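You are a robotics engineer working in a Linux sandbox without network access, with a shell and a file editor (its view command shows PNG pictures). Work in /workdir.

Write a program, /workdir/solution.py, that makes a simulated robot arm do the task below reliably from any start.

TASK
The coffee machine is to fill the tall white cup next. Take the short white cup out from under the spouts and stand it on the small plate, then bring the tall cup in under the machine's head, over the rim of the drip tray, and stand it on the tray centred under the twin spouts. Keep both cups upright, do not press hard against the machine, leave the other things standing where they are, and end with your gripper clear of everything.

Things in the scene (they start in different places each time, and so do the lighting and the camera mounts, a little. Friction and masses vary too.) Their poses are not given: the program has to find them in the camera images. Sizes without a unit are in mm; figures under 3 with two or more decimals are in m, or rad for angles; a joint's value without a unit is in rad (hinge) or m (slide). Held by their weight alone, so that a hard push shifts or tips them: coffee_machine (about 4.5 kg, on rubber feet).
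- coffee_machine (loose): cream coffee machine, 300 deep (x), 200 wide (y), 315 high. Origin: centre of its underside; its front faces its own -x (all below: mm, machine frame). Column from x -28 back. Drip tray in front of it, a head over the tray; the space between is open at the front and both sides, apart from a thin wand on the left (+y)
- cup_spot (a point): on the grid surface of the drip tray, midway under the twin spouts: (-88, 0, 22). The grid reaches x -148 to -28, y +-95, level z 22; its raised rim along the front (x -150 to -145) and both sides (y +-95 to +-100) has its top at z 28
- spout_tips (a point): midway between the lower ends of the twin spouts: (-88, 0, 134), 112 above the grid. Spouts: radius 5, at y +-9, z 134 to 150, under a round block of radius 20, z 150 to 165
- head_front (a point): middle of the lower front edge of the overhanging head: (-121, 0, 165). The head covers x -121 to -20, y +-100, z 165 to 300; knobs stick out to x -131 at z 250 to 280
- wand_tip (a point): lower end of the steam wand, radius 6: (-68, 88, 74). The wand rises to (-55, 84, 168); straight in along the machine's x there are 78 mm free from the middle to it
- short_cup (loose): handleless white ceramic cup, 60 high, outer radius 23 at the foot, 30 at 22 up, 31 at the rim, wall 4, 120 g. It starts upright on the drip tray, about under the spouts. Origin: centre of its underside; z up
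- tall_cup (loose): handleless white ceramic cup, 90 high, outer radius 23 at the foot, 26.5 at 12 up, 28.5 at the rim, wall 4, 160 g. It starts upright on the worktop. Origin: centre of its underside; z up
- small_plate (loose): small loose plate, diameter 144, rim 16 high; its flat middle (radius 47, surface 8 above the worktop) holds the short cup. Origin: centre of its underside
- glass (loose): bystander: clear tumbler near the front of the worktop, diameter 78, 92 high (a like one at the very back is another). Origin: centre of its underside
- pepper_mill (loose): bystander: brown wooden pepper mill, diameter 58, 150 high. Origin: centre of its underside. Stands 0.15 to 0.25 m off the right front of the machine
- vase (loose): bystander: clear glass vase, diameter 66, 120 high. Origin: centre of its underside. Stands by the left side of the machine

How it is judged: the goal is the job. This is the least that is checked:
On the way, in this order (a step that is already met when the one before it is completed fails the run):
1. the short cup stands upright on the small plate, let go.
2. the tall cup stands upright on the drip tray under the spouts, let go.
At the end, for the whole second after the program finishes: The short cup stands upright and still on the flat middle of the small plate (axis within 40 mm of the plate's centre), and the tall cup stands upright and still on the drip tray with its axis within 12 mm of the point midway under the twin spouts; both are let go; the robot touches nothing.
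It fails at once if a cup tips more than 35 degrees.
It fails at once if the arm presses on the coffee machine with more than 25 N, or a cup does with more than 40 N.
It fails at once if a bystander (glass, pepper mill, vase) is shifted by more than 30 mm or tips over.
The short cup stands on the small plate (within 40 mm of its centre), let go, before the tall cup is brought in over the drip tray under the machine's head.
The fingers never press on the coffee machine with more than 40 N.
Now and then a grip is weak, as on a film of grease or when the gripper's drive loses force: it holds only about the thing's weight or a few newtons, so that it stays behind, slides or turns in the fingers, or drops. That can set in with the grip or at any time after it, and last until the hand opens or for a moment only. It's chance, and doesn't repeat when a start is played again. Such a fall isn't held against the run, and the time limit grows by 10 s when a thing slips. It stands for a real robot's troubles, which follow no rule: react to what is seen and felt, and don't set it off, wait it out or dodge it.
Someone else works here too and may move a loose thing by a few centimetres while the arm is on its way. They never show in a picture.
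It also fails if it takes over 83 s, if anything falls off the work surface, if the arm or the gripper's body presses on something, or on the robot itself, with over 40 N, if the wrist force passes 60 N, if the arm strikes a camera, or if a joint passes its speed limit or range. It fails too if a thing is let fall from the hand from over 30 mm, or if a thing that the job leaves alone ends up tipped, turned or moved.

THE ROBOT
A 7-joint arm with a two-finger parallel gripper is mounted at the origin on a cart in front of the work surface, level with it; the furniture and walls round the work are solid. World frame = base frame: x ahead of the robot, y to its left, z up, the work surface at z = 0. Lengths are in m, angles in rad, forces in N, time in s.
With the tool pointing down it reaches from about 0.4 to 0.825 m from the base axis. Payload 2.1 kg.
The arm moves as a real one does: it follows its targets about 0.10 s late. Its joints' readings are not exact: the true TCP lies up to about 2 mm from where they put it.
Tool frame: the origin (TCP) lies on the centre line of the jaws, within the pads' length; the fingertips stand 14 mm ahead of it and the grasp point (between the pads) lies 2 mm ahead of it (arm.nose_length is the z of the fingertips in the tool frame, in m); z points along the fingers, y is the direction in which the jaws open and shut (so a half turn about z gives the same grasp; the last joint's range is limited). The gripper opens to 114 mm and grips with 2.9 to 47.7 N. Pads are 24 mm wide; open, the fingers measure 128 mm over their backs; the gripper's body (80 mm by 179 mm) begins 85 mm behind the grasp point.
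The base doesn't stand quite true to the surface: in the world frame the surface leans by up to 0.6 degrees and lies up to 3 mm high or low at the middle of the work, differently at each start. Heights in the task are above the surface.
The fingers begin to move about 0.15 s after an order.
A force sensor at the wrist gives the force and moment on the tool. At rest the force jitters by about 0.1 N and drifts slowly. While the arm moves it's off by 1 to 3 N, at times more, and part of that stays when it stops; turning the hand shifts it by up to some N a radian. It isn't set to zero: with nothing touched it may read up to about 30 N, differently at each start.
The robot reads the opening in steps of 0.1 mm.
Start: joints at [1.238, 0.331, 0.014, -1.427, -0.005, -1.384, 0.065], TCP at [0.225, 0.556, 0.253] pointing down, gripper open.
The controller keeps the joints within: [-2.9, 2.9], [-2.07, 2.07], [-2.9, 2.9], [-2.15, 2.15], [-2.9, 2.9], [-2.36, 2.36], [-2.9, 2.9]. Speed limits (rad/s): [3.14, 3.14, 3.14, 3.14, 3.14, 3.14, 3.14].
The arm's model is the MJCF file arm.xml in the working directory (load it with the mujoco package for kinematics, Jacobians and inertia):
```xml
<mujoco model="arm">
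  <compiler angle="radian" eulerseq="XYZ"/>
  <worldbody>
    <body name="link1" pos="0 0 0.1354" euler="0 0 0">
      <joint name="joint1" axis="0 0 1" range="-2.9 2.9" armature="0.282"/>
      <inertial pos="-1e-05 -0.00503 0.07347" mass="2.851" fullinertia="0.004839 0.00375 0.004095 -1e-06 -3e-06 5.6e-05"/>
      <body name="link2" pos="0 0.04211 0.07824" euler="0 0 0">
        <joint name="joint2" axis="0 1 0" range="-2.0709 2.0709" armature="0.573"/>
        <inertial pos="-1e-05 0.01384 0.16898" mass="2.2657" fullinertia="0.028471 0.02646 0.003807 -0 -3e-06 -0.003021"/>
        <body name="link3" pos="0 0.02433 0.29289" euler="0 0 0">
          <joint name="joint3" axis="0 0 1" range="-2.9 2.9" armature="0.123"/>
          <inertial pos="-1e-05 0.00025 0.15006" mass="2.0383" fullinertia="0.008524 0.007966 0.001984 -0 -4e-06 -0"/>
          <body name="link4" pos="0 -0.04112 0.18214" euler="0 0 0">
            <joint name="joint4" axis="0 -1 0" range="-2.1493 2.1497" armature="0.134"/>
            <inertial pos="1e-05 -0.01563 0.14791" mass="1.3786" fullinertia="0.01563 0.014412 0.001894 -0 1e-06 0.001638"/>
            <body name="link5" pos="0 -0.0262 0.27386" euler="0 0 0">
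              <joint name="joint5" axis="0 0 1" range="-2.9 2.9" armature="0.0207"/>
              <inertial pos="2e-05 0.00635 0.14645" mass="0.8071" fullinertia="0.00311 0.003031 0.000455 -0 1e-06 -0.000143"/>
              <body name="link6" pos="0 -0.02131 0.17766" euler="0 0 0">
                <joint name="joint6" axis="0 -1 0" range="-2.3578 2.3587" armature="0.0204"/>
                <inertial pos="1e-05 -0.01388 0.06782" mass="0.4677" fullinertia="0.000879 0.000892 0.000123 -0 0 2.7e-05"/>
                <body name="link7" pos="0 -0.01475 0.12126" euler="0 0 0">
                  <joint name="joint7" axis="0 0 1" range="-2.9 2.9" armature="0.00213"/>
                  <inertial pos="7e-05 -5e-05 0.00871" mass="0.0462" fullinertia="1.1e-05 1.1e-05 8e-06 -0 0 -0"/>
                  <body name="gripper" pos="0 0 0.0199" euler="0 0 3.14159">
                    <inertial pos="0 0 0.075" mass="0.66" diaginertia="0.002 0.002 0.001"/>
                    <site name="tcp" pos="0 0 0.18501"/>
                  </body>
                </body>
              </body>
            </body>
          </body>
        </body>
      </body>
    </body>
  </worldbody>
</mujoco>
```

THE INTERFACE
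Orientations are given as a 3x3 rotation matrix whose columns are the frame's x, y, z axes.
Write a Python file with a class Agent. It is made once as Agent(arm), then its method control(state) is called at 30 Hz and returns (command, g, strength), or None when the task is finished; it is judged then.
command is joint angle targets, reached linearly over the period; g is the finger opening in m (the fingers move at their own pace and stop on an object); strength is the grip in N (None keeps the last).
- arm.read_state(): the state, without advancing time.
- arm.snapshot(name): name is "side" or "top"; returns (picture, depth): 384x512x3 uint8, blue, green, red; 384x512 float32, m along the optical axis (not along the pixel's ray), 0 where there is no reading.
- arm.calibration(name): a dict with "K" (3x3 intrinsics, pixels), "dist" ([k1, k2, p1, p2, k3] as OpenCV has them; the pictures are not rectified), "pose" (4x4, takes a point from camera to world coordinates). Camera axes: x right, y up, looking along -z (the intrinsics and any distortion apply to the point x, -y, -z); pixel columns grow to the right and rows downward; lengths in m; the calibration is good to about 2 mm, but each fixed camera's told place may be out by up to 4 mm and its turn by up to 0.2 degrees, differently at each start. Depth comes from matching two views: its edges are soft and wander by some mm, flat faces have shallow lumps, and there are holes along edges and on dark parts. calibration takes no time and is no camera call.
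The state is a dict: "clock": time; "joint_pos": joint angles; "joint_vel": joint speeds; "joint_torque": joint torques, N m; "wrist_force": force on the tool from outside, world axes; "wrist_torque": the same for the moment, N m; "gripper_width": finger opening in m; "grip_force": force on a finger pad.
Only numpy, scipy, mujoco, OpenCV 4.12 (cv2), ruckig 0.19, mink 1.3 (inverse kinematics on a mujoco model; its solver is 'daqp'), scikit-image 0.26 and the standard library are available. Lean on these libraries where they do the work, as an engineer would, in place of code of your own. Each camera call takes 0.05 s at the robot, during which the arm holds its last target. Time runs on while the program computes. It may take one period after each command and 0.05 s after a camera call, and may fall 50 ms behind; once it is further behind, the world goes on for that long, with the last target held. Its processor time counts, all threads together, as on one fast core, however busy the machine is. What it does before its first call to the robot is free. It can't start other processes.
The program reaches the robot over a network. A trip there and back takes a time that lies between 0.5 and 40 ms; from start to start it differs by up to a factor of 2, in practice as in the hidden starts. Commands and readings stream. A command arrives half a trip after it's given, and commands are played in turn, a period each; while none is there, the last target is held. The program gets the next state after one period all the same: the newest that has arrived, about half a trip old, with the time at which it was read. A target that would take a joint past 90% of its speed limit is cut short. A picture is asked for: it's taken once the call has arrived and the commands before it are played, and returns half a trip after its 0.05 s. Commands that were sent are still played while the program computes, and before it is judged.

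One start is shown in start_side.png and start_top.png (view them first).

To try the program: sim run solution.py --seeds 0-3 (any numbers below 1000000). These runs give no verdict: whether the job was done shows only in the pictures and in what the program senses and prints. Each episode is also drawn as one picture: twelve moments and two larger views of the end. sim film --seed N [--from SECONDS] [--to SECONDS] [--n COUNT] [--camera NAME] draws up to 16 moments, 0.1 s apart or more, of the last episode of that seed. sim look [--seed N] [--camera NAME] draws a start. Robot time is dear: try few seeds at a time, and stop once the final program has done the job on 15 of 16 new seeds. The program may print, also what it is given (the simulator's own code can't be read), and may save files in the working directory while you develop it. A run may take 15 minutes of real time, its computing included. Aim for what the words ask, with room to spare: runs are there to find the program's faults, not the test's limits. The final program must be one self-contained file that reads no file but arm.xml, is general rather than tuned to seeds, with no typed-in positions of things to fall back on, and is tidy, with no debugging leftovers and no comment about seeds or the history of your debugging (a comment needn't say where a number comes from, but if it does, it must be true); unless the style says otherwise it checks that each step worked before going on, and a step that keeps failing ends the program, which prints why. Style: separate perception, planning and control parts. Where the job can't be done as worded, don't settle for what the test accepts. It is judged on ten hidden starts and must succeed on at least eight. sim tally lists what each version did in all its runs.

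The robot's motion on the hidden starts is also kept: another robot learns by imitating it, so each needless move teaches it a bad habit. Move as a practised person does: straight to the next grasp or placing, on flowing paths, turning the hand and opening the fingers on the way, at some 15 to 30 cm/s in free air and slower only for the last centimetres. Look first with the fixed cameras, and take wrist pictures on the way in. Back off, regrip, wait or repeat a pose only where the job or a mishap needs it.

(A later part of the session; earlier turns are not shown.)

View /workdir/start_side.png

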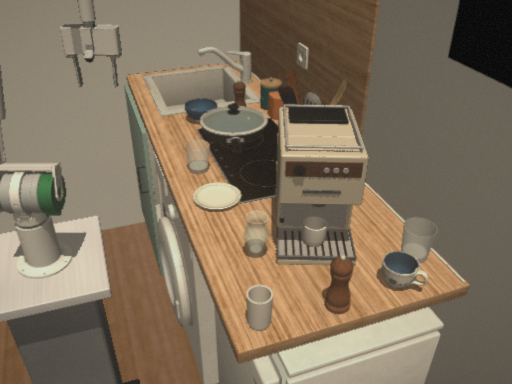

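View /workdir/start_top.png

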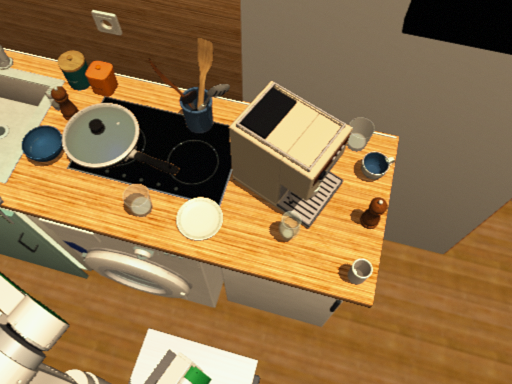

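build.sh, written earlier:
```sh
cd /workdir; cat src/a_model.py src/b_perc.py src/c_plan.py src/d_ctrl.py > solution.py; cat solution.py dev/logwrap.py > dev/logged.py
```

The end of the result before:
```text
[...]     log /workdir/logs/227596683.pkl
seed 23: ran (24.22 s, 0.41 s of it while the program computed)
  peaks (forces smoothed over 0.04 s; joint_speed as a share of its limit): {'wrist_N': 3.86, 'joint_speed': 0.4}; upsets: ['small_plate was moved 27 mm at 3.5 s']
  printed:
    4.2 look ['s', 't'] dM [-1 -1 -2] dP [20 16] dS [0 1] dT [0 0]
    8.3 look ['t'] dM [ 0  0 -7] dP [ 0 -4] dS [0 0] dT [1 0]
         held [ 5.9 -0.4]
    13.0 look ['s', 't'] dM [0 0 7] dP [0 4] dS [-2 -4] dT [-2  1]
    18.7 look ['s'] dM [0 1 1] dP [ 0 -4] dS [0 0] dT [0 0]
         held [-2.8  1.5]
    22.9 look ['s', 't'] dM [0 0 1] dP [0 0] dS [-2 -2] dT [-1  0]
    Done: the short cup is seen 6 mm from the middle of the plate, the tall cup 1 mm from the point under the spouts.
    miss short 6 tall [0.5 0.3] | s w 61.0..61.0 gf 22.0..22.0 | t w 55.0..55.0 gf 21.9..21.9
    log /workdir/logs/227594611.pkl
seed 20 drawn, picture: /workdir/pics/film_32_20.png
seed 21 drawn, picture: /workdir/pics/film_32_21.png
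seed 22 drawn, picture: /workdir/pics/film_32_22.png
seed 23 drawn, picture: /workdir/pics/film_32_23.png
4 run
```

```bash
cd /workdir; PYTHONPATH=dev python - <<'E'
from ed import *
s=open('src/b_perc.py').read()
s=sub(s,'''"""Where things are. `survey` finds everything; `update` follows it in later pictures."""''','''"""Where things are, as far as the pictures so far tell."""''')
s=sub(s,'''    def survey(self, shots, robot_spheres):
        """Level and align the cameras and find everything. Returns surface frame to world."""''','''    def calibrate(self, shots, robot_spheres):
        """Level the cameras on the worktop and align them on the machine. Returns surface frame to world."""''')
s=between(s,"        if not self.find_plate():\n            raise","        # The surface is known","")
s=sub(s,"    def support(self",'''    def survey(self):
        """Find the plate, the cups and the clutter. Returns the name of a thing that is missing, if any."""
        if not self.find_plate():
            return "plate"
        for cup in self.cups:
            if not self.find_cup(cup):
                return cup.name
        self.update_clutter()
        return None

    def support(self''')
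s=sub(s,"# The surface is known to lie within 3 mm of z = 0, which is closer than the cameras tell.","# The surface lies within 3 mm of z = 0, which is closer than the cameras can tell.")
open('src/b_perc.py','w').write(s)
s=open('src/c_plan.py').read()
s=sub(s,'''        """Candidate ways out from a pose at a cup, as control points; a way in is one reversed."""
''','''        """Candidate ways out from a pose at a cup, as control points; a way in is one reversed.

        A shape is (back, left, rise, power): the higher the power, the later the leg climbs.
        The tall cup has to stay level between the tray's rim and the spouts before it can rise.
        """
''')
s=sub(s,'''        """Control points from the end of `head` to the start of `tail`, pulled taut round obstacles."""
''','''        """Control points from the end of `head` to the start of `tail`, pulled taut round obstacles.

        Yields first the result for a low route along the open front, then that for a high route.
        """
''')
s=sub(s,'''            guess[:, 0] -= arch * np.maximum(line[:, 0] - self.scene.worktop[:, 0].min() - 0.03, 0) * (span > 0.3)
''','''            guess[:, 0] -= arch * np.maximum(line[:, 0] - front, 0) * (span > 0.3)
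''')
s=sub(s,"        for height in (0.21, 0.42):","        front = self.scene.worktop[:, 0].min() + 0.03\n        for height in (0.21, 0.42):")
s=sub(s,"            level = hand_axes(poses * [1, 1, 1, 1, 0])[..., ::-1] * [1, -1, 1]\n","            level = hand_axes(poses * [1, 1, 1, 1, 0])[..., ::-1] * [1, -1, 1]      # ahead, left, up\n")
open('src/c_plan.py','w').write(s)
s=open('src/d_ctrl.py').read()
s=sub(s,'''                    yield self.go(pose)
                raise Mishap("the hand bumped into something")''','''                    yield self.go(pose)
                for _ in range(self.forces.maxlen):     # until the bump has left the force's baseline
                    yield self.go(self.pose)
                raise Mishap("the hand bumped into something")''')
s=between(s,"    def put_down","    def inspect(",'''    def put_down(self):
        """Stand the cup in hand on the nearest flat place. Returns whether that is where it was picked."""
        planner, hand = self.planner, self.hand
        hardly_left = np.linalg.norm((self.pose - self.picked_at)[:2]) < 8 * MM
        if hardly_left:
            path = planner.straight_path(self.pose, self.picked_at - MM * UP)
        else:
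            goal = planner.resting_pose(self.pose, hand)
            if np.linalg.norm((goal - self.pose)[:2]) < 0.03:
                path = planner.lowering_path(self.pose, goal, hand)
            else:
                path = planner.path(self.command, self.pose[None], planner.way_in(goal, hand, self.pose), hand)
        yield from self.follow(path)
        return hardly_left

    def recover(self):
        """End a mishap with an empty, open hand."""
        cup, put_back = self.hand.cup, False
        for tries_left in (2, 1, 0):
            if cup is None or self.cup_lost():
                break
            try:
                put_back = yield from self.put_down()
                break
            except Mishap as mishap:
                if not tries_left:
                    raise StepFailed(f"the {cup.name} cannot be put down: {mishap}") from None
                self.look()
        yield from self.release()
        if put_back:
            self.unseen.discard(cup)
        yield from self.wait(lambda: self.state["gripper_width"] > OPEN - 0.015, 2.0)

''')
s=sub(s,'''    def look(self, search_for=None):
        """Bring the scene up to date. Returns the cups that were seen standing."""
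        scene = self.scene
        shots, spheres = self.pictures()
        for name, shot in shots.items():
            scene.see(name, shot, spheres)
''','''    def refresh_views(self):
        shots, spheres = self.pictures()
        for name, shot in shots.items():
            self.scene.see(name, shot, spheres)

    def first_look(self):
        self.robot.surface = self.scene.calibrate(*self.pictures())
        for _ in range(3):
            missing = self.scene.survey()
            if missing is None:
                return
            self.refresh_views()
        raise StepFailed(f"the {missing} is not in sight")

    def look(self, search_for=None):
        """Bring the scene up to date. Returns the cups that were seen standing."""
        scene = self.scene
        self.refresh_views()
''')
s=sub(s,"        self.robot.surface = self.scene.survey(*self.pictures())\n","        self.first_look()\n")
s=sub(s,"    def check_held_cup","    def check_held_cup")
open('src/d_ctrl.py','w').write(s)
E
sh build.sh; python - <<'E'
import pickle,numpy as np
log=pickle.load(open('/workdir/logs/227591341.pkl','rb'))[0]
t=np.array([x[0]['clock'] for x in log]);p=np.array([x[2][:3] for x in log]);g=np.arange(0,t[-1],.15)
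P=np.c_[[np.interp(g,t,p[:,k]) for k in range(3)]].T;v=np.linalg.norm(np.diff(P,axis=0),axis=1)/.15*100
for k in range(0,len(v),32): print('%4.1f'%g[k],' '.join('%2.0f'%x for x in v[k:k+32]))
E
echo '[["s",0.1,"sag"],["t",3.0,"sag"]]' > dev/faults.json; sim run dev/logged.py --seeds 0-1
```

```text
 0.0  0  0  1  2 10 17 25 29 30 30 28 28 28 28 30 29 28 28 28 29 28 28 27 21 13  6  3  4 11 18 20 16
 4.8 18 16 10  8  7  4  1  0  0  0  0  1  7 15 20 20 16 20 24 24 23 23 23 24 24 24 23 24 24 25 25 24
 9.6 24 20 12  5  2  1  3 12 17 10  8  6  2  1  0  1  0  3  9 12 14 13 20 27 29 29 28 28 28 28 28 28
14.4 28 29 28 23 15  7  2  2 10 17 18 12  9  8  7  2  1  0  0  0  0  4 11  8 14 24 28 23 15  6  1  1
19.2 13 18 17 14 10  8  8  7  3  2  2  1  0  1  0  1  9 19 25 25 18 14 10  9  7
seed 0: ran (31.18 s, 0.55 s of it while the program computed)
  peaks (forces smoothed over 0.04 s; joint_speed as a share of its limit): {'wrist_N': 3.87, 'joint_speed': 0.41}
  printed:
    3.9 look ['s', 't'] dM [ 0 -1  3] dP [4 0] dS [-1  1] dT [1 2]
    6.3 INJECT sag [ 0.653 -0.164  0.061]
    At 6.3 s the grip on the short cup is failing.
    9.6 look ['t'] dM [-1  0 -4] dP [-4 -4] dS [0 0] dT [-1 -3]
         held [0.4 3.3]
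    14.1 look ['s', 't'] dM [ 1 -1  1] dP [4 4] dS [2 1] dT [4 0]
    18.3 look ['s'] dM [ 0 -1  1] dP [0 0] dS [-3 -2] dT [0 0]
         held [ 0.6 -1. ]
    18.9 INJECT sag [ 0.593 -0.197  0.11 ]
    At 19.0 s the grip on the tall cup is failing.
    22.6 look ['s', 't'] dM [0 1 0] dP [0 0] dS [4 0] dT [2 0]
    22.9 look ['s', 't'] dM [ 0  0 -6] dP [0 0] dS [0 0] dT [0 2]
    25.4 look ['s'] dM [ 0 -1 12] dP [0 0] dS [0 0] dT [0 0]
         held [-0.7 -0. ]
    29.8 look ['s', 't'] dM [ 1  1 -8] dP [0 0] dS [0 0] dT [-1 -1]
    Done: the short cup is seen 5 mm from the middle of the plate, the tall cup 4 mm from the point under the spouts.
    miss short 5 tall [-2.8 -2.2] | s w 61.6..61.7 gf 22.0..22.0 | t w 56.1..56.2 gf 22.0..22.0
    log /workdir/logs/227712079.pkl
seed 1: ran (32.94 s, 0.45 s of it while the program computed)
  peaks (forces smoothed over 0.04 s; joint_speed as a share of its limit): {'wrist_N': 5.67, 'joint_speed': 0.43}
  printed:
    4.0 look ['s', 't'] dM [-1  0 -1] dP [4 0] dS [1 0] dT [ 0 -1]
    6.3 INJECT sag [ 0.656 -0.178  0.061]
    At 6.3 s the grip on the short cup is failing.
    9.5 look ['t'] dM [ -1   1 -13] dP [-4 -4] dS [0 0] dT [-1 -2]
         held [ 3.8 -1.3]
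    13.9 look ['s', 't'] dM [ 1 -2 16] dP [4 4] dS [-4  1] dT [-1  1]
    At 15.9 s the grip on the tall cup is failing.
    20.1 look ['s'] dM [-1  0 -2] dP [ 0 -4] dS [ 1 -2] dT [0 0]
         held [-1.7  2.1]
    20.4 INJECT sag [ 0.55 -0.23  0.13]
    At 20.4 s the grip on the tall cup is failing.
    24.2 look ['s', 't'] dM [ 1  0 -9] dP [-4  0] dS [0 0] dT [2 0]
    24.4 look ['s', 't'] dM [0 0 4] dP [0 0] dS [-2  0] dT [-2  2]
    27.2 look ['s'] dM [0 0 0] dP [4 4] dS [2 0] dT [0 0]
         held [0.3 0.6]
    31.6 look ['s', 't'] dM [0 0 0] dP [-4 -4] dS [-1  0] dT [ 0 -1]
    Done: the short cup is seen 4 mm from the middle of the plate, the tall cup 2 mm from the point under the spouts.
    miss short 4 tall [-0.5 -2.2] | s w 61.5..61.6 gf 21.9..22.0 | t w 53.9..56.1 gf 17.3..22.0
    log /workdir/logs/227736870.pkl
seed 0 drawn, picture: /workdir/pics/film_34_0.png
seed 1 drawn, picture: /workdir/pics/film_34_1.png
2 run
```

```bash
cd /workdir; sim run solution.py --seeds 100-107
```

```text
seed 100: ran (23.03 s, 0.45 s of it while the program computed)
  peaks (forces smoothed over 0.04 s; joint_speed as a share of its limit): {'wrist_N': 4.72, 'joint_speed': 0.42}
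  printed:
    Done: the short cup is seen 9 mm from the middle of the plate, the tall cup 4 mm from the point under the spouts.
seed 101: ran (30.75 s, 0.62 s of it while the program computed)
  peaks (forces smoothed over 0.04 s; joint_speed as a share of its limit): {'wrist_N': 4.75, 'joint_speed': 0.43}
  printed:
    At 6.4 s the grip on the short cup is failing.
    At 16.5 s the grip on the tall cup is failing.
    Done: the short cup is seen 6 mm from the middle of the plate, the tall cup 4 mm from the point under the spouts.
seed 102: ran (22.18 s, 0.23 s of it while the program computed)
  peaks (forces smoothed over 0.04 s; joint_speed as a share of its limit): {'wrist_N': 4.64, 'joint_speed': 0.42}; upsets: ['small_plate was moved 26 mm at 2.4 s']
  printed:
    Done: the short cup is seen 7 mm from the middle of the plate, the tall cup 1 mm from the point under the spouts.
seed 103: ran (24.79 s, 0.15 s of it while the program computed)
  peaks (forces smoothed over 0.04 s; joint_speed as a share of its limit): {'wrist_N': 4.19, 'joint_speed': 0.43}; upsets: ['small_plate was moved 18 mm at 3.6 s']
  printed:
    Done: the short cup is seen 6 mm from the middle of the plate, the tall cup 2 mm from the point under the spouts.
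seed 104: ran (24.65 s, 0.26 s of it while the program computed)
  peaks (forces smoothed over 0.04 s; joint_speed as a share of its limit): {'wrist_N': 4.72, 'joint_speed': 0.41}
  printed:
    Done: the short cup is seen 3 mm from the middle of the plate, the tall cup 4 mm from the point under the spouts.
seed 105: ran (24.79 s, 0.28 s of it while the program computed)
  peaks (forces smoothed over 0.04 s; joint_speed as a share of its limit): {'wrist_N': 4.18, 'joint_speed': 0.38}; upsets: ['small_plate was moved 29 mm at 9.5 s']
  printed:
    Done: the short cup is seen 13 mm from the middle of the plate, the tall cup 4 mm from the point under the spouts.
seed 106: ran (22.95 s, 0.42 s of it while the program computed)
  peaks (forces smoothed over 0.04 s; joint_speed as a share of its limit): {'wrist_N': 4.5, 'joint_speed': 0.41}
  printed:
    Done: the short cup is seen 4 mm from the middle of the plate, the tall cup 2 mm from the point under the spouts.
seed 107: ran (24.49 s, 0.57 s of it while the program computed)
  peaks (forces smoothed over 0.04 s; joint_speed as a share of its limit): {'wrist_N': 5.48, 'joint_speed': 0.43}
  printed:
    Done: the short cup is seen 9 mm from the middle of the plate, the tall cup 3 mm from the point under the spouts.
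seed 100 drawn, picture: /workdir/pics/film_42_100.png
seed 101 drawn, picture: /workdir/pics/film_42_101.png
seed 102 drawn, picture: /workdir/pics/film_42_102.png
seed 103 drawn, picture: /workdir/pics/film_42_103.png
seed 104 drawn, picture: /workdir/pics/film_42_104.png
seed 105 drawn, picture: /workdir/pics/film_42_105.png
seed 106 drawn, picture: /workdir/pics/film_42_106.png
seed 107 drawn, picture: /workdir/pics/film_42_107.png
8 run
```

```bash
cd /workdir; sim run solution.py --seeds 108-115; sim tally | tail -4
```

View /workdir/pics/film_42_101.png

```text
seed 108: ran (27.0 s, 0.65 s of it while the program computed)
  peaks (forces smoothed over 0.04 s; joint_speed as a share of its limit): {'wrist_N': 4.78, 'joint_speed': 0.43}; upsets: ['small_plate was moved 27 mm at 11.0 s']
  printed:
    At 6.5 s the grip on the short cup is failing.
    Done: the short cup is seen 9 mm from the middle of the plate, the tall cup 7 mm from the point under the spouts.
seed 109: ran (22.91 s, 0.41 s of it while the program computed)
  peaks (forces smoothed over 0.04 s; joint_speed as a share of its limit): {'wrist_N': 4.44, 'joint_speed': 0.41}
  printed:
    Done: the short cup is seen 6 mm from the middle of the plate, the tall cup 3 mm from the point under the spouts.
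seed 110: ran (22.86 s, 0.47 s of it while the program computed)
  peaks (forces smoothed over 0.04 s; joint_speed as a share of its limit): {'wrist_N': 4.3, 'joint_speed': 0.43}
  printed:
    Done: the short cup is seen 9 mm from the middle of the plate, the tall cup 2 mm from the point under the spouts.
seed 111: ran (24.85 s, 0.5 s of it while the program computed)
  peaks (forces smoothed over 0.04 s; joint_speed as a share of its limit): {'wrist_N': 5.04, 'joint_speed': 0.41}
  printed:
    Done: the short cup is seen 10 mm from the middle of the plate, the tall cup 2 mm from the point under the spouts.
seed 112: ran (30.6 s, 0.64 s of it while the program computed)
  peaks (forces smoothed over 0.04 s; joint_speed as a share of its limit): {'wrist_N': 5.75, 'joint_speed': 0.39}
  printed:
    At 7.6 s the grip on the short cup is failing.
    Done: the short cup is seen 12 mm from the middle of the plate, the tall cup 3 mm from the point under the spouts.
seed 113: ran (24.83 s, 0.42 s of it while the program computed)
  peaks (forces smoothed over 0.04 s; joint_speed as a share of its limit): {'wrist_N': 3.84, 'joint_speed': 0.43}
  printed:
    Done: the short cup is seen 4 mm from the middle of the plate, the tall cup 5 mm from the point under the spouts.
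seed 114: ran (24.08 s, 0.46 s of it while the program computed)
  peaks (forces smoothed over 0.04 s; joint_speed as a share of its limit): {'wrist_N': 2.96, 'joint_speed': 0.43}
  printed:
    Done: the short cup is seen 7 mm from the middle of the plate, the tall cup 1 mm from the point under the spouts.
seed 115: ran (23.97 s, 0.48 s of it while the program computed)
  peaks (forces smoothed over 0.04 s; joint_speed as a share of its limit): {'wrist_N': 4.25, 'joint_speed': 0.4}
  printed:
    Done: the short cup is seen 5 mm from the middle of the plate, the tall cup 5 mm from the point under the spouts.
seed 108 drawn, picture: /workdir/pics/film_50_108.png
seed 109 drawn, picture: /workdir/pics/film_50_109.png
seed 110 drawn, picture: /workdir/pics/film_50_110.png
seed 111 drawn, picture: /workdir/pics/film_50_111.png
seed 112 drawn, picture: /workdir/pics/film_50_112.png
seed 113 drawn, picture: /workdir/pics/film_50_113.png
seed 114 drawn, picture: /workdir/pics/film_50_114.png
seed 115 drawn, picture: /workdir/pics/film_50_115.png
8 run
version 7, dev/logged.py: 5 runs, on seeds 7-11; peak wrist force 4 N, highest fall 817 mm, largest shift of a thing to be left alone 1 mm
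version 8, dev/logged.py: 4 runs, on seeds 20-23; peak wrist force 5 N, highest fall 0 mm, largest shift of a thing to be left alone 1 mm
version 9, dev/logged.py: 2 runs, on seeds 0-1; peak wrist force 6 N, highest fall 0 mm, largest shift of a thing to be left alone 0 mm
version 10, solution.py as it stands: 16 runs, on seeds 100-115; peak wrist force 6 N, highest fall 0 mm, largest shift of a thing to be left alone 1 mm
```

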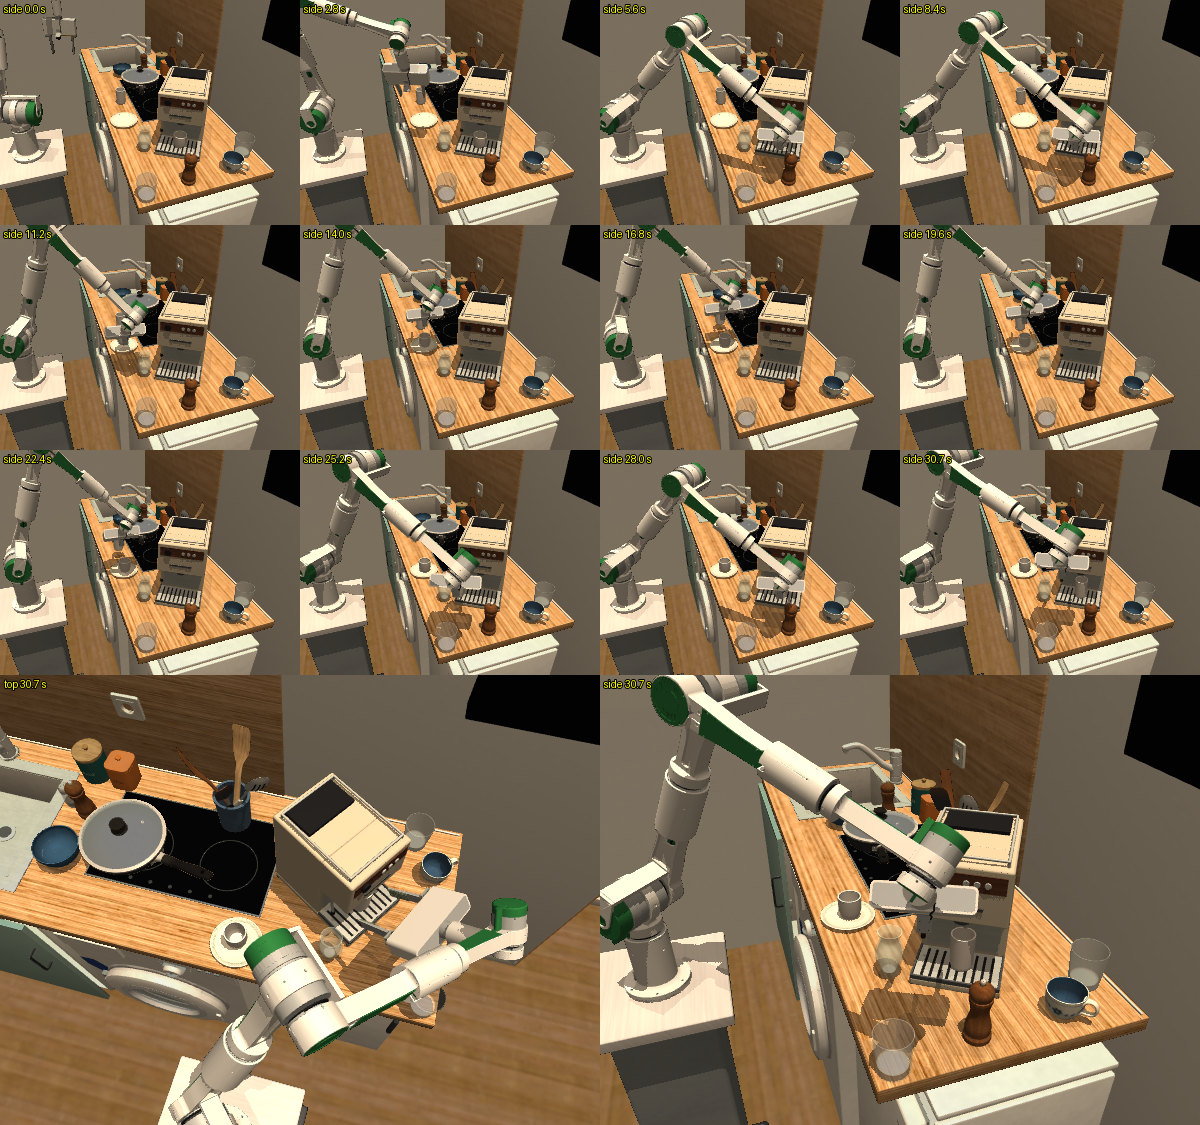

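```bash
cd /workdir; python - <<'E'
import cv2,glob,numpy as np
T=[cv2.imread(glob.glob(f'pics/film_*_{k}.png')[0])[770:1120,770:1200] for k in range(100,116)]
cv2.imwrite('pics/a.png',np.vstack([np.hstack(T[r*4:r*4+4]) for r in range(4)]))
E
grep -n -i "seed\|debug\|print(\|open(\|/workdir" solution.py; wc -l solution.py; python - <<'E'
import ast,re
s=open('/workdir/solution.py').read()
for n in ast.walk(ast.parse(s)):
    if isinstance(n,(ast.FunctionDef,ast.ClassDef)) and len(re.findall(r'\b'+n.name+r'\b',s))<2: print('unused',n.name)
E
```

View /workdir/pics/a.png

```text
1021:            print(f"Giving up: {failure}.")
1153:    def await_open(self):
1190:            yield from self.await_open()
1208:            yield from self.await_open()
1298:                yield from self.await_open()
1338:                print(f"At {self.state['clock']:.1f} s {mishap}.")
1342:        print(f"Done: the short cup is seen {self.miss(SHORT) / MM:.0f} mm from the middle of the plate, "
1343 solution.py
unused Agent
```

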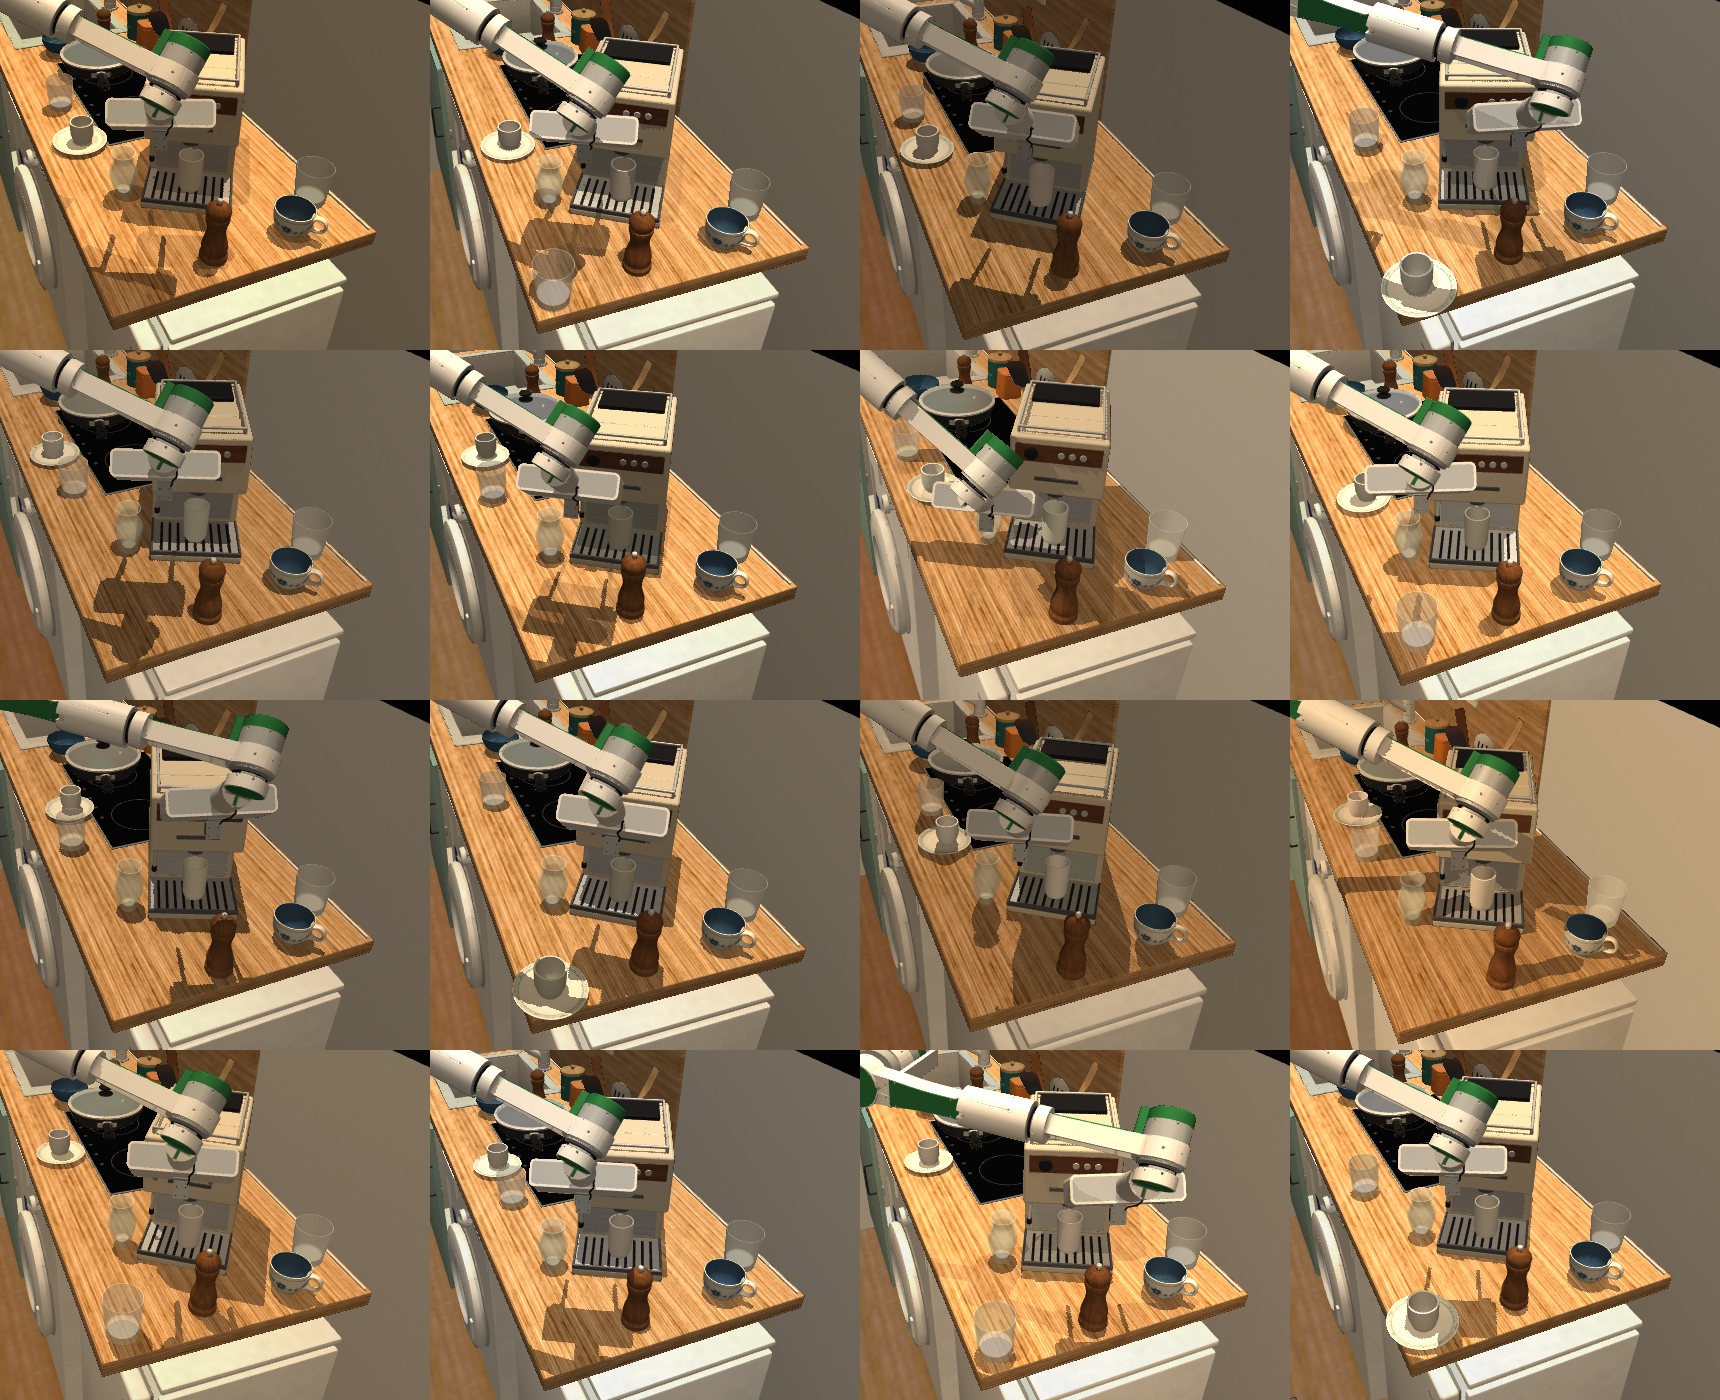

